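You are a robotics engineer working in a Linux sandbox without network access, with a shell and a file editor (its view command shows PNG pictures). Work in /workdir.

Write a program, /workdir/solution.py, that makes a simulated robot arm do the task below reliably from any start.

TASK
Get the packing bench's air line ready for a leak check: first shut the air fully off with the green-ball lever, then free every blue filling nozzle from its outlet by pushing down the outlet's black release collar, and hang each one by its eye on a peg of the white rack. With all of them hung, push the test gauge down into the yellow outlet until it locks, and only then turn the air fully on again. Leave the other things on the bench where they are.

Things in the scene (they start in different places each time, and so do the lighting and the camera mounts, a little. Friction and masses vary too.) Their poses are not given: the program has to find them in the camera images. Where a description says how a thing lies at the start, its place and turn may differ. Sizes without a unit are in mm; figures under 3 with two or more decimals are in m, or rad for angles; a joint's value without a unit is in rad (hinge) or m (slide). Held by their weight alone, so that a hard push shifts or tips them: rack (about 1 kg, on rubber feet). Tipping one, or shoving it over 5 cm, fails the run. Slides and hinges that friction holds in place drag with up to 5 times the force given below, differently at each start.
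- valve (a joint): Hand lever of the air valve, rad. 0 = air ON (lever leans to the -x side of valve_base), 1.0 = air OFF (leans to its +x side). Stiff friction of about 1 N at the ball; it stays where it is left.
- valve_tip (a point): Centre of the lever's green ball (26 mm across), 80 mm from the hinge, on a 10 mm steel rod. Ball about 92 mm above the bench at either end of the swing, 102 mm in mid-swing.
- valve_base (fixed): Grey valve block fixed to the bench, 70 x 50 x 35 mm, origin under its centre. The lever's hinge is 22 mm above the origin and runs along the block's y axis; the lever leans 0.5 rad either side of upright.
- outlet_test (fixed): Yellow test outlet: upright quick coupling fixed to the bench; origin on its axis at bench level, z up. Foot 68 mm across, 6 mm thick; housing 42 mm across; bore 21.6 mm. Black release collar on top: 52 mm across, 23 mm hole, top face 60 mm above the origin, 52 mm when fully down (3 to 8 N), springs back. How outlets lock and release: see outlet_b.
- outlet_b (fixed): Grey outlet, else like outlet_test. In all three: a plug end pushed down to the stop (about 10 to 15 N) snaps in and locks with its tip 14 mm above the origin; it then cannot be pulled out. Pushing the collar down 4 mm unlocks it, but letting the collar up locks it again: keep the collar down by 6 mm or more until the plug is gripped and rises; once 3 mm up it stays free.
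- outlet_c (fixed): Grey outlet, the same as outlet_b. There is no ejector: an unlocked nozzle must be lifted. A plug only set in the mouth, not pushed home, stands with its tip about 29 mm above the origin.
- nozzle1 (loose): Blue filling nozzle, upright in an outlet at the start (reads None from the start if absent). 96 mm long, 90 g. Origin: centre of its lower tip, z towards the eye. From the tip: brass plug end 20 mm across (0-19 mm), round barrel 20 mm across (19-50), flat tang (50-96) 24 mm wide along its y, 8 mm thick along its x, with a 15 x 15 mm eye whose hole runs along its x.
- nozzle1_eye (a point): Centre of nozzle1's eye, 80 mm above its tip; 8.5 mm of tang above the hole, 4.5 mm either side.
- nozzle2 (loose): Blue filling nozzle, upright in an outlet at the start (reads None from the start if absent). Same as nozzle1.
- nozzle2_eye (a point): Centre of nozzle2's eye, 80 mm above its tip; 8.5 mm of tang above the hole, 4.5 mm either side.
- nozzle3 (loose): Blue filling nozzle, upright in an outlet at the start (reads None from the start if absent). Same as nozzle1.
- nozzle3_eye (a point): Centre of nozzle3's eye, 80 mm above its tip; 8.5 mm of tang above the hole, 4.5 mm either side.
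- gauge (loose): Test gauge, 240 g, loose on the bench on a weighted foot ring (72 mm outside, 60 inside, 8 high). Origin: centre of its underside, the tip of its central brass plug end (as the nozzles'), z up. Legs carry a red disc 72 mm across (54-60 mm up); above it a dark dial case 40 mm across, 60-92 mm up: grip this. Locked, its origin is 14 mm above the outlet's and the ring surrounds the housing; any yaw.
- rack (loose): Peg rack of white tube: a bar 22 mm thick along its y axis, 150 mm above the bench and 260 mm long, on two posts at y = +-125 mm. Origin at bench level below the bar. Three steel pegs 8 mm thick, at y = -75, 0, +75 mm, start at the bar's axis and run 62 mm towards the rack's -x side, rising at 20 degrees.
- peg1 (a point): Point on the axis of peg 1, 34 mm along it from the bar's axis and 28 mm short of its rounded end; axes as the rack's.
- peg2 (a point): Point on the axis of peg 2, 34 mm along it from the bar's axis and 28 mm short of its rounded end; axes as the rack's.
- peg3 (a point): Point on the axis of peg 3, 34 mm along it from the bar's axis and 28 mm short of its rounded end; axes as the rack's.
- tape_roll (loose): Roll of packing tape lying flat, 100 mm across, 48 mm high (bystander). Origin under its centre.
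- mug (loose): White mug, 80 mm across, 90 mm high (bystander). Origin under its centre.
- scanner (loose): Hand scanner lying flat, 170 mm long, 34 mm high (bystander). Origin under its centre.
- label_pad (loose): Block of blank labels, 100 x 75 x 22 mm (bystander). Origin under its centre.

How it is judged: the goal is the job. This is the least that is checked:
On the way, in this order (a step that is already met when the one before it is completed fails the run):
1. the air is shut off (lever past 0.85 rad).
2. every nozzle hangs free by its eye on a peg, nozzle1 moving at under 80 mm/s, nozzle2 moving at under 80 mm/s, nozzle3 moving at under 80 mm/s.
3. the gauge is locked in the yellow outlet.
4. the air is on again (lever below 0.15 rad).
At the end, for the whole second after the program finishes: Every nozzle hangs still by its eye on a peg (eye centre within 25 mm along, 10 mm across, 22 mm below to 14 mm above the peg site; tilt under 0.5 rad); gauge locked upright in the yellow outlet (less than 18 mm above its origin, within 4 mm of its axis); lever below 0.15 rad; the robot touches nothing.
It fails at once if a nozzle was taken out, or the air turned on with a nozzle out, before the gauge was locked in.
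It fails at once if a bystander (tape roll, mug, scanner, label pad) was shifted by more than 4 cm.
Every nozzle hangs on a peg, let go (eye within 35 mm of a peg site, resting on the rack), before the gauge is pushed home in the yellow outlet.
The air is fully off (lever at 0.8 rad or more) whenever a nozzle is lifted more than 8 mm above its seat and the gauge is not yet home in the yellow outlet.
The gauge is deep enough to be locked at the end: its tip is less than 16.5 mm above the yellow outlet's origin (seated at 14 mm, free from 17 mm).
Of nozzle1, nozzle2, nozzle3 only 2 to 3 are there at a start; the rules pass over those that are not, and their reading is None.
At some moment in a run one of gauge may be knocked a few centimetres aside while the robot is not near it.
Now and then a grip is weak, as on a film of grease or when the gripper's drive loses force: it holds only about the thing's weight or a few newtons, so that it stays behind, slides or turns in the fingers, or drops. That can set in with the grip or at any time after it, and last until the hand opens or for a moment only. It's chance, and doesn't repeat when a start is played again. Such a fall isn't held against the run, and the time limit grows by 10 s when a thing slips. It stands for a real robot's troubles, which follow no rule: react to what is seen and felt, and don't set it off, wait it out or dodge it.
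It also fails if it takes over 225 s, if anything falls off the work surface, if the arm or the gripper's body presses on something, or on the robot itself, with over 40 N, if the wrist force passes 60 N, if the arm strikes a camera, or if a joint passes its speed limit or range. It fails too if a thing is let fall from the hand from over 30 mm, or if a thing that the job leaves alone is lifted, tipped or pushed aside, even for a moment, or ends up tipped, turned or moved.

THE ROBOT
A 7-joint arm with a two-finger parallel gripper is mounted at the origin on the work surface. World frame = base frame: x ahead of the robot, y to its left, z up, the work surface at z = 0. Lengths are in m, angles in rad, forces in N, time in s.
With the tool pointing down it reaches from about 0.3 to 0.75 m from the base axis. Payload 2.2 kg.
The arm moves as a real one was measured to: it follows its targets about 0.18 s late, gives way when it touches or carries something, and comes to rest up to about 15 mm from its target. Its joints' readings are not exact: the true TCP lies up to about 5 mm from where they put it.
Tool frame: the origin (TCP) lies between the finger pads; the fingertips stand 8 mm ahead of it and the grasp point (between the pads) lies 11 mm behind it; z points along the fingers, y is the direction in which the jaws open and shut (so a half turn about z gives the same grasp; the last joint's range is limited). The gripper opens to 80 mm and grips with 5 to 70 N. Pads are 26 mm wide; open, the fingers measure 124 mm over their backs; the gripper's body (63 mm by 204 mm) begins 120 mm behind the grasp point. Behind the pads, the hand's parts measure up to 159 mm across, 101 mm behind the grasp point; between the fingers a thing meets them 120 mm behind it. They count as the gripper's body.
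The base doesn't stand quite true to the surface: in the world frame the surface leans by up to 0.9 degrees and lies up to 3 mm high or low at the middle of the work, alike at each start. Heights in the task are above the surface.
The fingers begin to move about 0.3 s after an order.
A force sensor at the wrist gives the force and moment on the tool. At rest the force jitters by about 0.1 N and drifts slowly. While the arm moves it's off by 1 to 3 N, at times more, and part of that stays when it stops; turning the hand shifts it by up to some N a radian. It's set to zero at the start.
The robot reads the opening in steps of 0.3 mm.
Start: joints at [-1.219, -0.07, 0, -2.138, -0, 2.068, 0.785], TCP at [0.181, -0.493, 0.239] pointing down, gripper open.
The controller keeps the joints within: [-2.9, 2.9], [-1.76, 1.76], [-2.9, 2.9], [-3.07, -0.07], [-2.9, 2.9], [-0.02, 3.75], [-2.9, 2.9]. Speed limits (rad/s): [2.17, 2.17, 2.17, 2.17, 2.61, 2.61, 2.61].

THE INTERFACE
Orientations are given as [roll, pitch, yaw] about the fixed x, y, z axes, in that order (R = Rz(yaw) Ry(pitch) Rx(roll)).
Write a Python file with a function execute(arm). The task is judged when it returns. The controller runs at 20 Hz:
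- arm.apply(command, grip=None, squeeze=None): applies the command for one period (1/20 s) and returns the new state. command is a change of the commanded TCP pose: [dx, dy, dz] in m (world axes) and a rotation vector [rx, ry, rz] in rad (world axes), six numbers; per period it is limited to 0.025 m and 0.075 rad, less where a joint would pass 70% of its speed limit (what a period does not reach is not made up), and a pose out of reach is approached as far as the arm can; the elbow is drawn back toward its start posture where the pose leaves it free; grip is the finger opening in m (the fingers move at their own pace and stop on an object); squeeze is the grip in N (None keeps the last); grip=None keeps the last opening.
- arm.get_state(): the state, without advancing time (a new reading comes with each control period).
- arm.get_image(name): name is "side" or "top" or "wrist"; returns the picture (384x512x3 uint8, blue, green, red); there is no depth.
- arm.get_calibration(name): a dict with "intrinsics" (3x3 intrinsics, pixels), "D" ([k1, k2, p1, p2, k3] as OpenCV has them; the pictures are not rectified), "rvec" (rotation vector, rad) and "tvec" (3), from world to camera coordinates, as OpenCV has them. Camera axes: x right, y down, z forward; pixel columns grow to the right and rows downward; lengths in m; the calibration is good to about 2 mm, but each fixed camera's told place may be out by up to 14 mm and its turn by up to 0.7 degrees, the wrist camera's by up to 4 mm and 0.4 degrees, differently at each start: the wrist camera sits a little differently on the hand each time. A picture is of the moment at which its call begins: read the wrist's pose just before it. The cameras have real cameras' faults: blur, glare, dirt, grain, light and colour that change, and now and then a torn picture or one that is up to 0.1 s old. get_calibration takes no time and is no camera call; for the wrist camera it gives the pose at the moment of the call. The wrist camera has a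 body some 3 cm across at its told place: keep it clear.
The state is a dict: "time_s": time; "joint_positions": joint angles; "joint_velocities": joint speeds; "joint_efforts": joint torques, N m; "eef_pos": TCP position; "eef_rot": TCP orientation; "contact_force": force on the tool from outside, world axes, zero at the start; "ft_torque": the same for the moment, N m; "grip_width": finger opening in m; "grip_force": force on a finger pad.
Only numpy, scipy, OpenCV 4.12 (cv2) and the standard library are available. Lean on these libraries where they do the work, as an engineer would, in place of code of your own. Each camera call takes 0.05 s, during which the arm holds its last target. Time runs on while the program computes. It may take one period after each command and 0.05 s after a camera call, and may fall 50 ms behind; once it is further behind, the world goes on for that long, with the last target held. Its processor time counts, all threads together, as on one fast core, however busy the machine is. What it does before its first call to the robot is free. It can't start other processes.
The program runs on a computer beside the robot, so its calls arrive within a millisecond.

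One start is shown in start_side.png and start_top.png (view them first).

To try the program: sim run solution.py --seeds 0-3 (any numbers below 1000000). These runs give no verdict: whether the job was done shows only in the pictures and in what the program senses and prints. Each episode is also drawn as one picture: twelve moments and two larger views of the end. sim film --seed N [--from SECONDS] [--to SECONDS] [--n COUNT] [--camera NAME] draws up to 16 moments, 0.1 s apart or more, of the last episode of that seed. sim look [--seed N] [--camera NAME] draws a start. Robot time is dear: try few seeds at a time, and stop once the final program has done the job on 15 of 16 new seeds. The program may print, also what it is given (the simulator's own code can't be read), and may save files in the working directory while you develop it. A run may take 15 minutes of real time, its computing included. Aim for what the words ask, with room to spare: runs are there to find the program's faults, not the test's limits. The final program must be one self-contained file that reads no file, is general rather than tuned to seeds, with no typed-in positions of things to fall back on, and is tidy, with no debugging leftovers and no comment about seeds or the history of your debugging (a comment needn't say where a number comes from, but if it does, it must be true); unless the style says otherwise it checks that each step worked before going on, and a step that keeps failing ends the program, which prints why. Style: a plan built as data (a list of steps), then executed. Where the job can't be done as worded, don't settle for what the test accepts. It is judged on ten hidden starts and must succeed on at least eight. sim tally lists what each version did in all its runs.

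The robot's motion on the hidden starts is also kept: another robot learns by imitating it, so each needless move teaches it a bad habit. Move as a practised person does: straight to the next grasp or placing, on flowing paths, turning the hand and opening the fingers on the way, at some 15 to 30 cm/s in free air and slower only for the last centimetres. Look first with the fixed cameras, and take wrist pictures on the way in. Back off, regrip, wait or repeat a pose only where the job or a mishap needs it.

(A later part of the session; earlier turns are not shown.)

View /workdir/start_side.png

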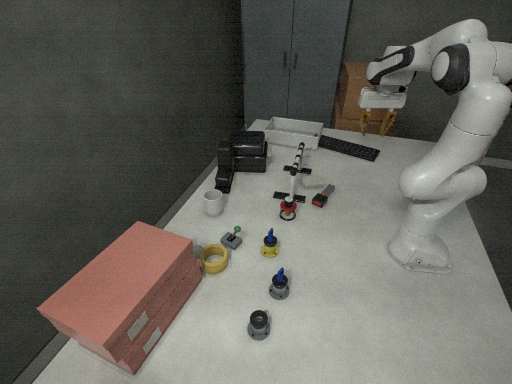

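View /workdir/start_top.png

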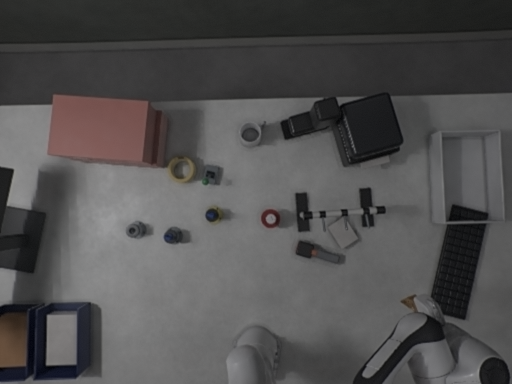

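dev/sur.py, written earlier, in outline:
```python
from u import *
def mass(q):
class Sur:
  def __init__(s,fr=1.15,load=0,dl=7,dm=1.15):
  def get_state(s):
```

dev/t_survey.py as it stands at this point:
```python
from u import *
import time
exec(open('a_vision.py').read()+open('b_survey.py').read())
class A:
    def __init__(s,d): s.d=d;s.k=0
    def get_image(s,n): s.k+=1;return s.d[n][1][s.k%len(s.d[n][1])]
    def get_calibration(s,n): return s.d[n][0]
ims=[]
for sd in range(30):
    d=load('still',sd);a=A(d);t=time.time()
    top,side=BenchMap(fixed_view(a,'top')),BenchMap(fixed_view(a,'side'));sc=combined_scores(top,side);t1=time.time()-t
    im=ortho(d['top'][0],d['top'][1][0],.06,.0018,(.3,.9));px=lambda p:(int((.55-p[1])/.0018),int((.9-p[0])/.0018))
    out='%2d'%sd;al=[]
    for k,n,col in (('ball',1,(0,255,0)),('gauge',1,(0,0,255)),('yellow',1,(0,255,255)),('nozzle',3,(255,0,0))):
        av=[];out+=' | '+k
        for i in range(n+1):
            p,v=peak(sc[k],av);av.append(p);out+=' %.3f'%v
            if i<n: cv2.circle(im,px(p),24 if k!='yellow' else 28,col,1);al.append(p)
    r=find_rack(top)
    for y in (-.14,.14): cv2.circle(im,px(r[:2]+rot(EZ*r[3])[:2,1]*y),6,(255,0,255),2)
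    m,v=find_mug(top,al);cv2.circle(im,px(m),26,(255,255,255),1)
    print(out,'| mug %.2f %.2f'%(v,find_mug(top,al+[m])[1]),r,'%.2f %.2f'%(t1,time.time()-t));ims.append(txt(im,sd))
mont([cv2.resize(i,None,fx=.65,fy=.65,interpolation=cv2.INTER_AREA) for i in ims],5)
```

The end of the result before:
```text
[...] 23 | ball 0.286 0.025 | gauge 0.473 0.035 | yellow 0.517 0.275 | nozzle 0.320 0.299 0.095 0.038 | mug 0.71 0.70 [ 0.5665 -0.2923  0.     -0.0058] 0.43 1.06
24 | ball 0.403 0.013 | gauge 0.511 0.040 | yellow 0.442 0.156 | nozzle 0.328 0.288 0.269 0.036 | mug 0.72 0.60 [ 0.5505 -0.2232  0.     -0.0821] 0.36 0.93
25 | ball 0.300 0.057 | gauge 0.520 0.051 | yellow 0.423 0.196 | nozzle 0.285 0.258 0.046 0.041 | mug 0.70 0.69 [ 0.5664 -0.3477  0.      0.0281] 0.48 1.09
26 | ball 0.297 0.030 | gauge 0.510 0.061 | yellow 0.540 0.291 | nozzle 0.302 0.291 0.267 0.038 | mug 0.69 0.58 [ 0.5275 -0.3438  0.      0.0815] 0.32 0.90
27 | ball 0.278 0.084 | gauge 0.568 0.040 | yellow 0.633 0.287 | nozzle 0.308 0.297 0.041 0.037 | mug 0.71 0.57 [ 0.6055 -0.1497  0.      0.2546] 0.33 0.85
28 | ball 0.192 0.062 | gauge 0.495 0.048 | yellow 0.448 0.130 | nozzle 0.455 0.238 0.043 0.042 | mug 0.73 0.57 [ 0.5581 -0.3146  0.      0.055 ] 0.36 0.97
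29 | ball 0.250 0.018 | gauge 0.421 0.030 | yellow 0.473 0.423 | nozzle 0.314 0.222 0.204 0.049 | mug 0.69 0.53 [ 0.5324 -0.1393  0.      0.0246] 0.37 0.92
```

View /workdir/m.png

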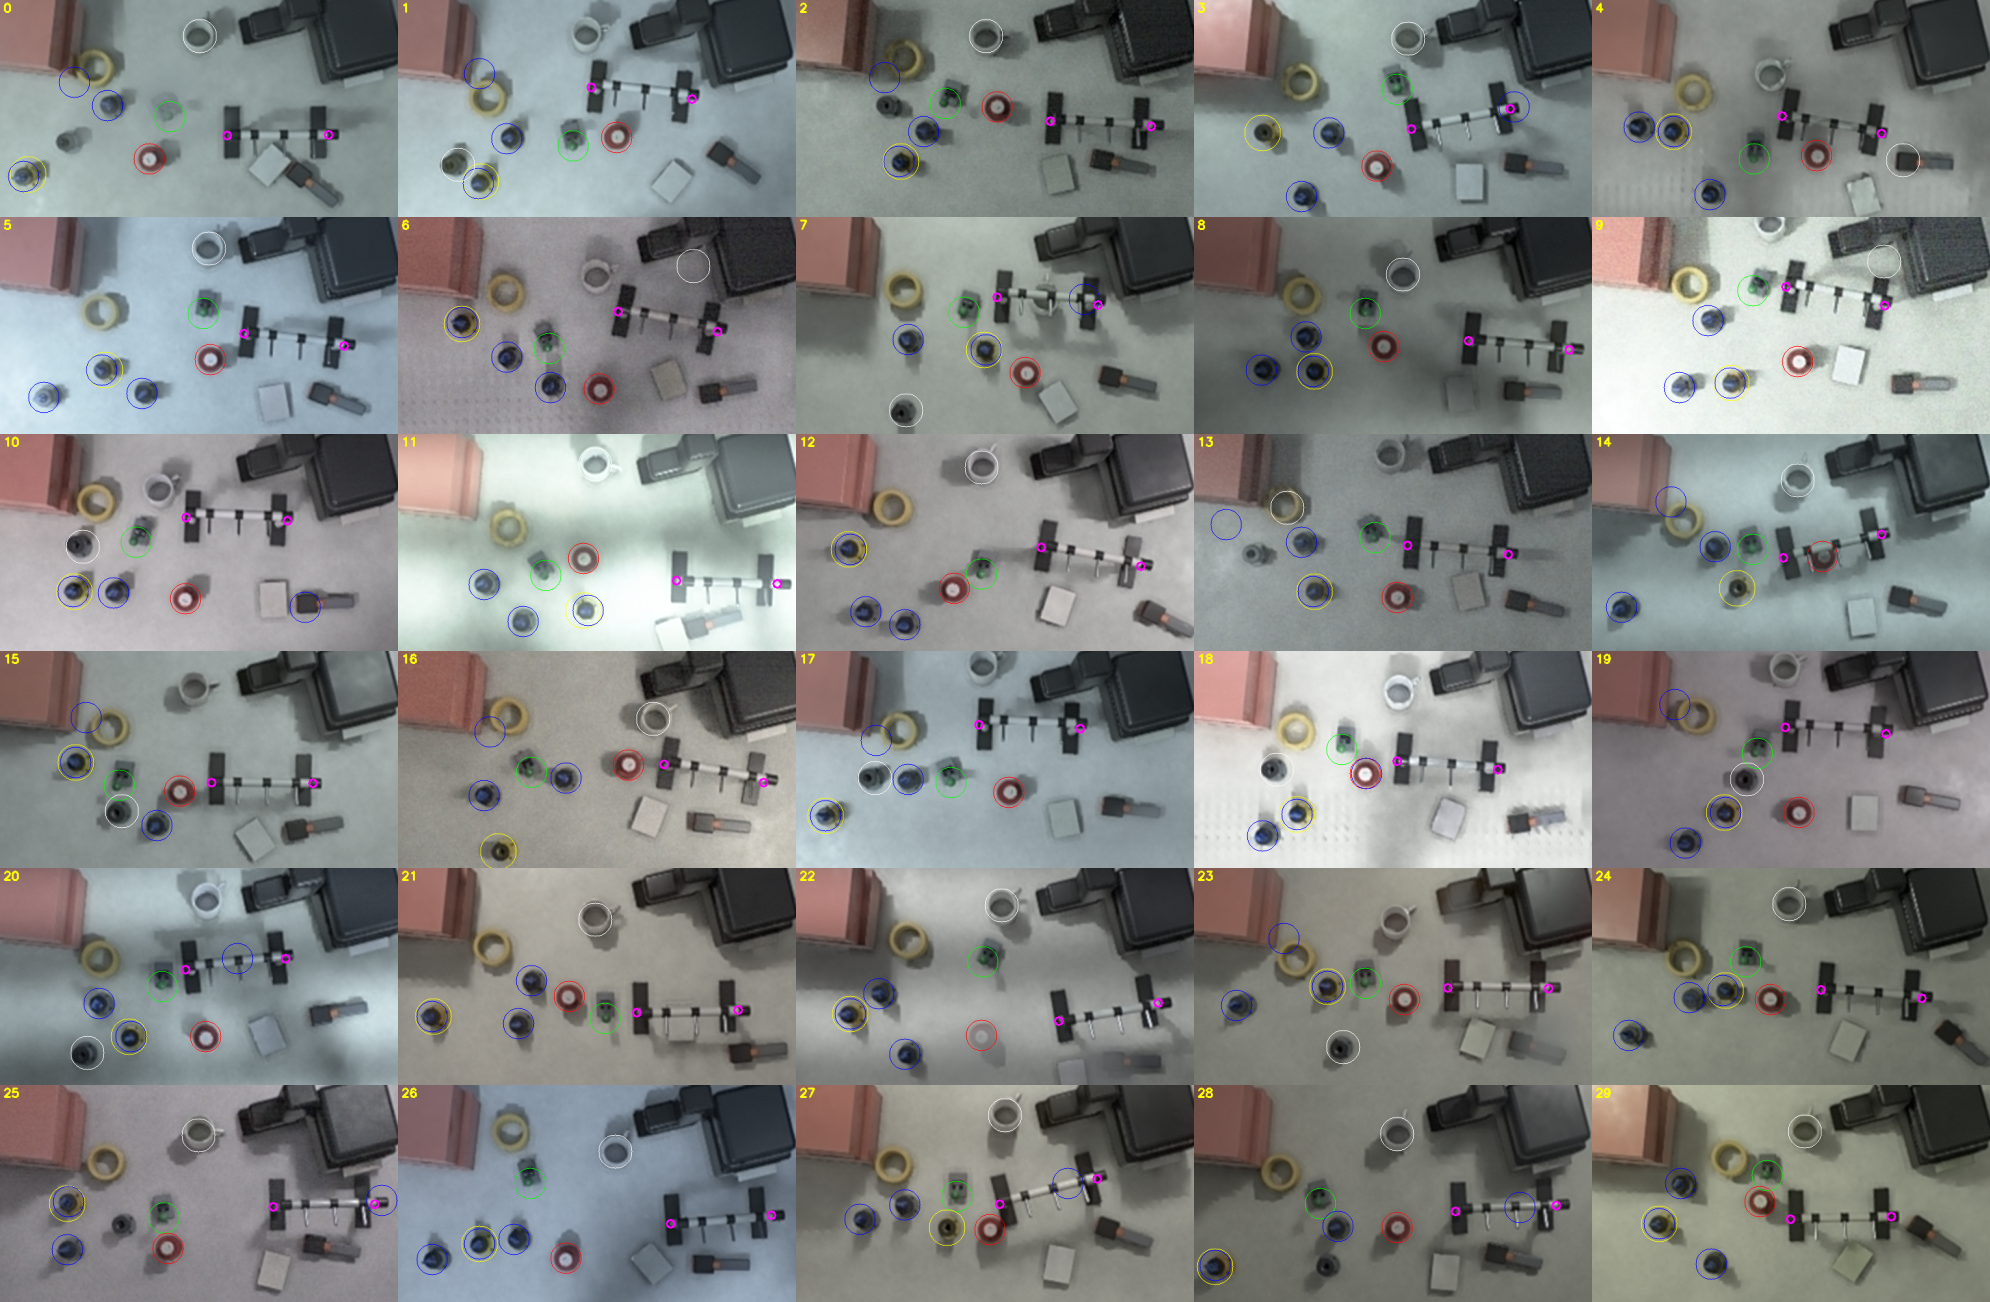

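```bash
cd /workdir/dev; cat > c_motion.py <<'E'


# ------------------------------------------------------------------ motion

DT = 0.05
FAST, BRISK, SLOW = 0.28, 0.14, 0.05       # m/s
TURN_RATE = 1.1                            # rad/s
LINKS = ((0, 0.333, 0), (0, 0, -1), (0, 0.316, 1), (0.0825, 0, 1), (-0.0825, 0.384, -1), (0, 0, 1), (0.088, 0, 1))
FLANGE, TCP = 0.107, 0.3043
JOINT_SPEED = np.array([2.17] * 4 + [2.61] * 3)
# The arm behaves as springs at the joints and at the flange, with dry friction in the joints.
JOINT_SPRING, FLANGE_SPRING = np.diag([40, 30, 50, 25, 35, 25, 10]), np.diag([400] * 3 + [15] * 3)
JOINT_FRICTION = np.array([0.6, 1.05, 0.7, 1.3, 1.1, 0.5, 0.55])
SMOOTHING = np.convolve(np.ones(6) / 6, np.ones(3) / 3)
G = dict(kp=0.5, ki=2.0, lam=4.0, v0=0.01, fr=0.9, kr=0.3, al=0.6)


def jacobians(joints):
    """Jacobians of the TCP and of the flange."""
    frame, axes, origins = np.eye(4), [], []
    for (a, d, twist), q in zip(LINKS, joints):
        c, s, ca = np.cos(q), np.sin(q), 1 - abs(twist)
        frame = frame @ np.array([[c, -s, 0, a], [s * ca, c * ca, -twist, -d * twist],
                                  [s * twist, c * twist, ca, d * ca], [0, 0, 0, 1]])
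        axes.append(frame[:3, 2])
        origins.append(frame[:3, 3])
    axes, origins = np.array(axes), np.array(origins)
    return [np.vstack([np.cross(axes, origins[-1] + reach * axes[-1] - origins).T, axes.T])
            for reach in (TCP, FLANGE)]


class Hand:
    """Leads the TCP along smoothed paths and makes up for the arm's lag and friction."""

    def __init__(self, arm):
        self.arm = arm
        self.read()
        self.aim = self.sent = (self.p, self.R)
        self.trail = deque([self.aim] * len(SMOOTHING), len(SMOOTHING))
        self.path = deque([self.aim] * 6, 6)
        self.trim, self.assist, self.force_zero = np.zeros(6), np.zeros(7), np.zeros(3)
        self.forces = deque([np.zeros(3)], 8)
        self.clock, self.opening, self.squeeze, self.load = None, None, None, 0.0
        self.pressing = None

    def read(self):
        state = self.arm.get_state()
        self.p, self.R = np.array(state["eef_pos"]), Rotation.from_euler("xyz", state["eef_rot"]).as_matrix()
        self.state, self.time, self.width = state, state["time_s"], state["grip_width"]

    @property
    def force(self):
        return self.state["contact_force"] - self.force_zero

    def zero_force(self):
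        self.force_zero = np.median(self.forces, axis=0)

    def fingers(self, opening, squeeze=None):
        self.opening, self.squeeze = opening, squeeze

    def step(self, goal=None, speed=FAST):
        """Run one period towards `goal`, a position and a rotation; True once the aim is there."""
        self.read()
        periods = 1 if self.clock is None else int(np.clip(round((self.time - self.clock) / DT), 1, 2))
        self.clock, there = self.time, True
        for _ in range(periods):
            if goal is not None:
                way, turn = goal[0] - self.aim[0], rotvec(goal[1] @ self.aim[1].T)
                share = DT / max(norm(way) / speed, norm(turn) / TURN_RATE, DT)
                self.aim, there = (self.aim[0] + share * way, rot(share * turn) @ self.aim[1]), share == 1
            self.trail.append(self.aim)
            position, rotation = (np.tensordot(SMOOTHING, part, 1) for part in zip(*self.trail))
            u, _, vt = np.linalg.svd(rotation)
            self.path.append((position, u @ vt))
        self.servo()
        self.read()
        self.forces.append(self.state["contact_force"])
        return there

    def servo(self):
        def gap(a, b):
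            return np.r_[a[0] - b[0], rotvec(a[1] @ b[1].T)]

        jacobian, flange = jacobians(self.state["joint_positions"])
        inverse = np.linalg.pinv(jacobian)
        give = jacobian @ np.linalg.inv(JOINT_SPRING + flange.T @ FLANGE_SPRING @ flange)
        velocity = gap(self.path[-1], self.path[-2]) / DT
        error = gap(self.path[-5], (self.p, self.R))
        push = EZ * self.load
        if self.pressing is not None:
            # Along the push the arm acts as a plain spring, kept from pushing sideways.
            n = self.pressing
            held_back = error[:3] @ n
            error[:3] -= held_back * n
            compliance = (give @ jacobian[:3].T)
            stiff = held_back / (n @ compliance[:3] @ n)
            push = push + stiff * n
            extra = -np.r_[held_back * n, 0, 0, 0]
        else:
            extra = 0
        if norm(velocity[:3]) < 0.12:
            self.trim += DT * G['ki'] * error * ([1] * 3 + [G['kr']] * 3)
            self.trim = np.clip(self.trim, -TRIM_LIMIT, TRIM_LIMIT)
        else:
            self.trim *= 0.9
        wanted = inverse @ (velocity + G['lam'] * error * ([1] * 3 + [G['kr']] * 3))
        self.assist += G['al'] * (G['fr'] * JOINT_FRICTION * np.tanh(wanted / G['v0']) - self.assist)
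        offset = self.trim + G['kp'] * error + extra + give @ (self.assist + jacobian[:3].T @ push)
        change = gap((self.path[-1][0] + offset[:3], rot(offset[3:]) @ self.path[-1][1]), self.sent)
        change /= max(1, norm(change[:3]) / 0.0245, norm(change[3:]) / 0.074,
                      np.max(np.abs(inverse @ change) / (0.62 * JOINT_SPEED * DT)))
        self.sent = (self.sent[0] + change[:3], rot(change[3:]) @ self.sent[1])
        self.arm.apply(change, grip=self.opening, squeeze=self.squeeze)


TRIM_LIMIT = np.array([0.015] * 3 + [0.04] * 3)
E
cat > t_servo.py <<'E'
from sur import *
from collections import deque
exec(open('a_vision.py').read()+open('c_motion.py').read())
def trial(fr,dl=7,load=0,show=False):
    a=Sur(fr=fr,dl=dl,load=load);h=Hand(a);h.load=load*.85;E=[];M=[];rng=np.random.default_rng(1)
    def go(p,R,v,rec=False):
        while True:
            d=h.step((np.array(p),R),v);E.append(h.p-h.path[-4][0])
            if rec:M.append(norm(E[-1]))
            if d:break
    def wait(n,rec=0):
        for i in range(n):
            h.step();E.append(h.p-h.path[-4][0])
            if i>=n-rec:M.append(norm(E[-1]))
    for (x,y,yaw),(rx,ry) in (((.55,.2,.6),(.48,-.2)),((.42,.4,-.5),(.6,-.05))):
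        R=hand_down(yaw);go([x,y,.16],R,FAST);go([x+.004,y-.003,.1],R,BRISK);wait(4);go([x+.002,y-.001,.06],R,SLOW,1);wait(14,5)
        go([x+.002,y-.001,.18],R,BRISK);R=hand_down(0,.25);go([rx-.03,ry,.18],R,FAST);go([rx,ry,.145],R,BRISK);wait(10)
        go([rx,ry+.003,.143],R,SLOW);wait(16,5);go([rx+.047,ry+.003,.126],R,SLOW,1);wait(14,14);go([rx+.05,ry,.22],R,BRISK)
    V=np.array([s['joint_velocities'] for s in a.log]);E=np.array(E)
    if show: return ('fr%.2f'%fr,np.arange(len(E))*.05,np.clip(E,-.008,.008))
    return np.sqrt(np.mean(np.square(M)))*1e3,np.max(M)*1e3,np.abs(np.diff(V,2,axis=0)).mean()*1e3
def ev(g):
    G.update(g);r=np.array([trial(1.15),trial(.95,8),trial(1.35,6,2.4)]);return r[:,0].mean()+.1*r[:,1].mean()+.05*r[:,2].mean(),r
if __name__=='__main__':
    from multiprocessing import Pool
    g=dict(G);best,r=ev(g);print(best,r);rng=np.random.default_rng(0)
    with Pool(4) as P:
      for it in range(14):
        c=[{k:min(v*np.exp(rng.normal()*(.08 if k=='fr' else .3)),1 if k in('al','kr') else 99) for k,v in g.items()} for _ in range(8)]
        for gi,(s,ri) in zip(c,P.map(ev,c)):
            if s<best:best,g,r=s,gi,ri
    print(best,g,r);G.update(g);plot([trial(f,show=1) for f in (.95,1.15,1.35)],H=330)
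E
export OMP_NUM_THREADS=1 OPENBLAS_NUM_THREADS=1; time python3 t_servo.py
```

View /workdir/m.png

```text
3.197743912704458 [[2.2648 4.5164 6.3778]
 [2.4575 5.8987 6.8875]
 [2.325  5.32   6.1842]]
2.3531677583690827 {'kp': np.float64(0.436241894705793), 'ki': np.float64(1.183741867975476), 'lam': np.float64(3.5476511469115524), 'v0': np.float64(0.08675712673196523), 'fr': np.float64(1.3156057739339146), 'kr': np.float64(0.14717540493851378), 'al': 1} [[1.6214 4.0015 5.9002]
 [1.7792 4.2307 6.0344]
 [1.5987 3.5463 5.7131]]

real	9m2.346s
user	29m27.223s
sys	0m0.885s
```

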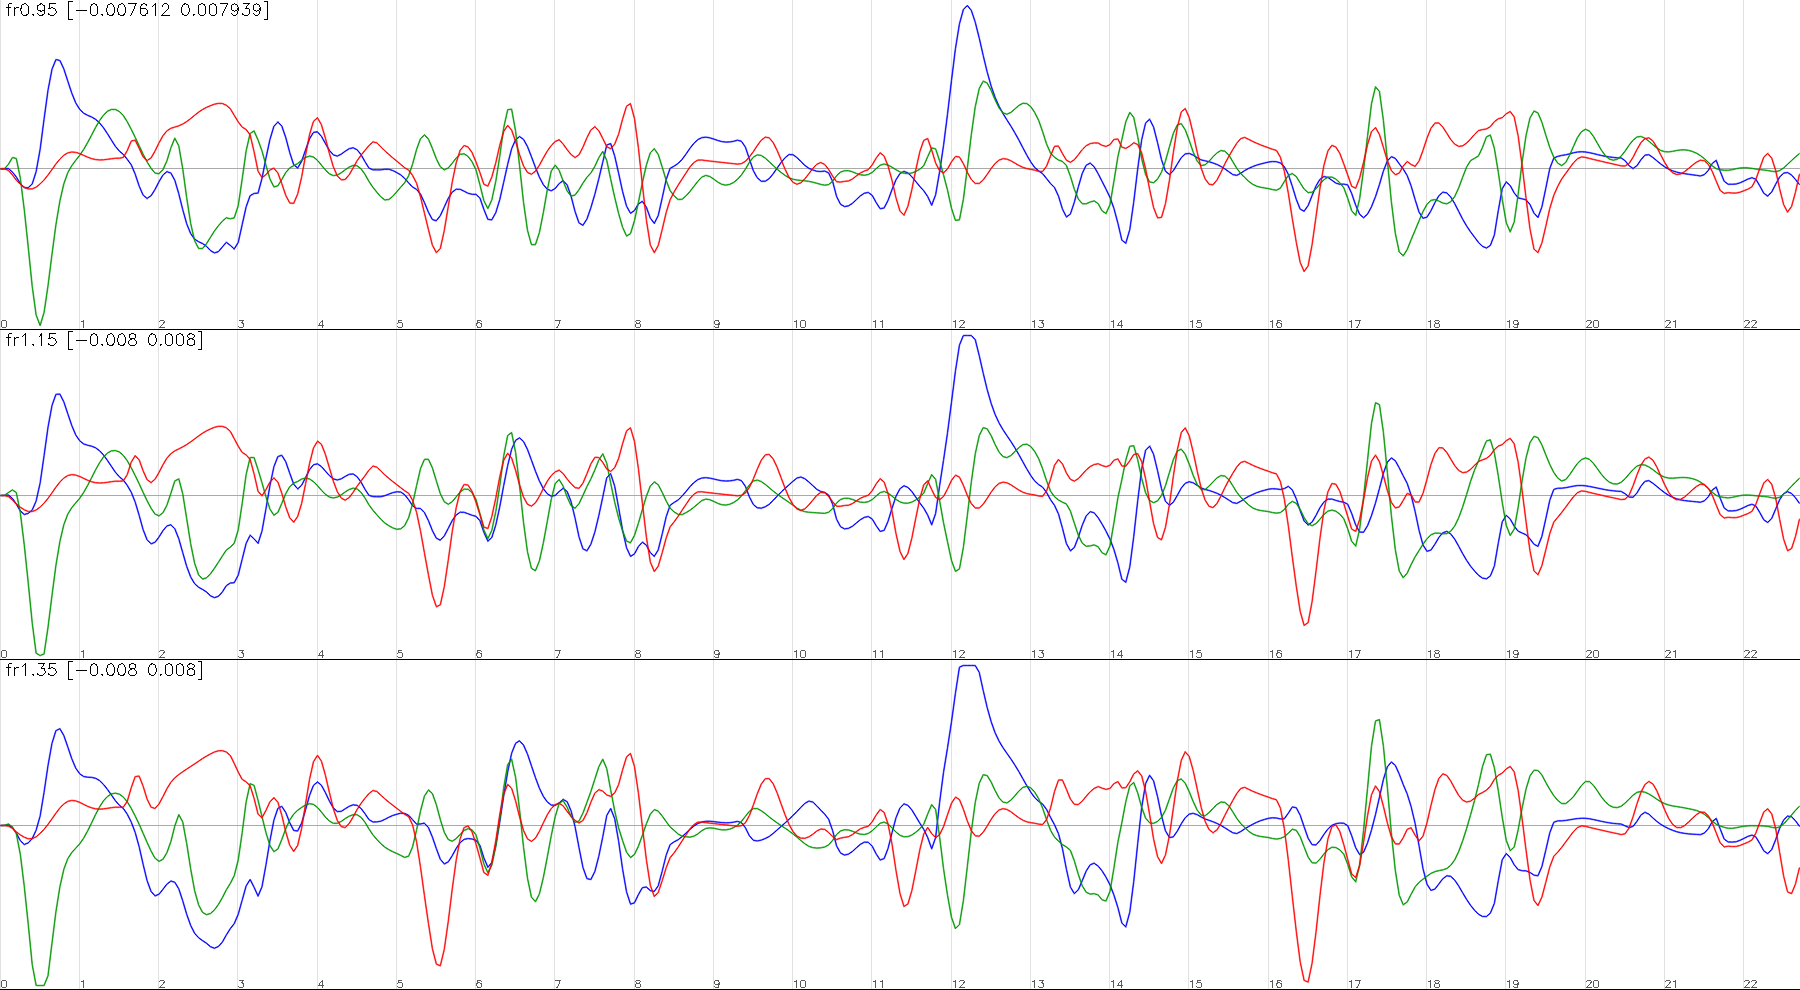

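```bash
cd /workdir/dev; python3 - <<'E'
s=open('c_motion.py').read()
a=s.index("        velocity = gap(self.path[-1]");b=s.index("        push = EZ")
s=s[:a]+'''        ahead, behind = gap(self.path[-1], self.path[-2]) / DT, gap(self.path[-2], self.path[-3]) / DT
        velocity, acceleration = (ahead + behind) / 2, (ahead - behind) / DT
        error = gap(self.path[-4], (self.p, self.R))
'''+s[b:]
s=s.replace("push = EZ * self.load","push = EZ * self.load + G['m'] * acceleration[:3]")
a=s.index("        if norm(velocity[:3]) < 0.12");b=s.index("        change /= max")
s=s[:a]+'''        error[3:] *= G['kr']
        self.trim = np.clip(self.trim * (1 - G['lk'] * norm(velocity[:3])) + DT * G['ki'] * error, -TRIM_LIMIT, TRIM_LIMIT)
        rates = inverse @ velocity
        sliding = np.tanh(rates / G['v0'])
        sliding += (1 - np.abs(sliding)) * np.tanh(inverse @ error / G['e0'])
        torque = (G['fr'] * JOINT_FRICTION * sliding + G['d'] * (JOINT_DAMPER + flange.T @ FLANGE_DAMPER @ flange) @ rates
                  + jacobian[:3].T @ push)
        offset = self.trim + G['kp'] * error + extra + give @ torque
        change = gap((self.path[-2][0] + offset[:3], rot(offset[3:]) @ self.path[-2][1]), self.sent)
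'''+s[b:]
s=s.replace("G = dict(kp=0.5, ki=2.0, lam=4.0, v0=0.01, fr=0.9, kr=0.3, al=0.6)","JOINT_DAMPER, FLANGE_DAMPER = np.diag([4, 6, 5, 5, 3, 2, 1]), np.diag([37] * 3 + [2] * 3)\nG = dict(kp=0.4, ki=1.5, v0=0.015, e0=.01, fr=1.0, kr=0.3, m=5., d=1.1, lk=.5)")
open('c_motion.py','w').write(s)
s=open('t_servo.py').read().replace("path[-4]","path[-3]").replace("range(14)","range(10)").replace("k=='fr'","k in('fr','d')")
open('t_servo.py','w').write(s)
E
export OMP_NUM_THREADS=1 OPENBLAS_NUM_THREADS=1; time python3 t_servo.py
```

View /workdir/m.png

```text
2.292556928272365 [[1.6478 3.5331 6.1799]
 [1.4988 3.6423 6.6439]
 [1.7131 3.6619 5.8619]]
2.084120832049977 {'kp': np.float64(0.6267497050680827), 'ki': np.float64(1.4559281560741582), 'v0': np.float64(0.013608867902732235), 'e0': np.float64(0.0031985863601107353), 'fr': np.float64(1.0550013619917809), 'kr': np.float64(0.5606879208690753), 'm': np.float64(5.640829712044055), 'd': np.float64(1.2553520272708725), 'lk': np.float64(0.6718377404398034)} [[1.3703 3.1493 7.3382]
 [1.4098 3.3887 8.7023]
 [1.3852 2.9544 6.7143]]

real	5m31.548s
user	18m52.163s
sys	0m0.539s
```

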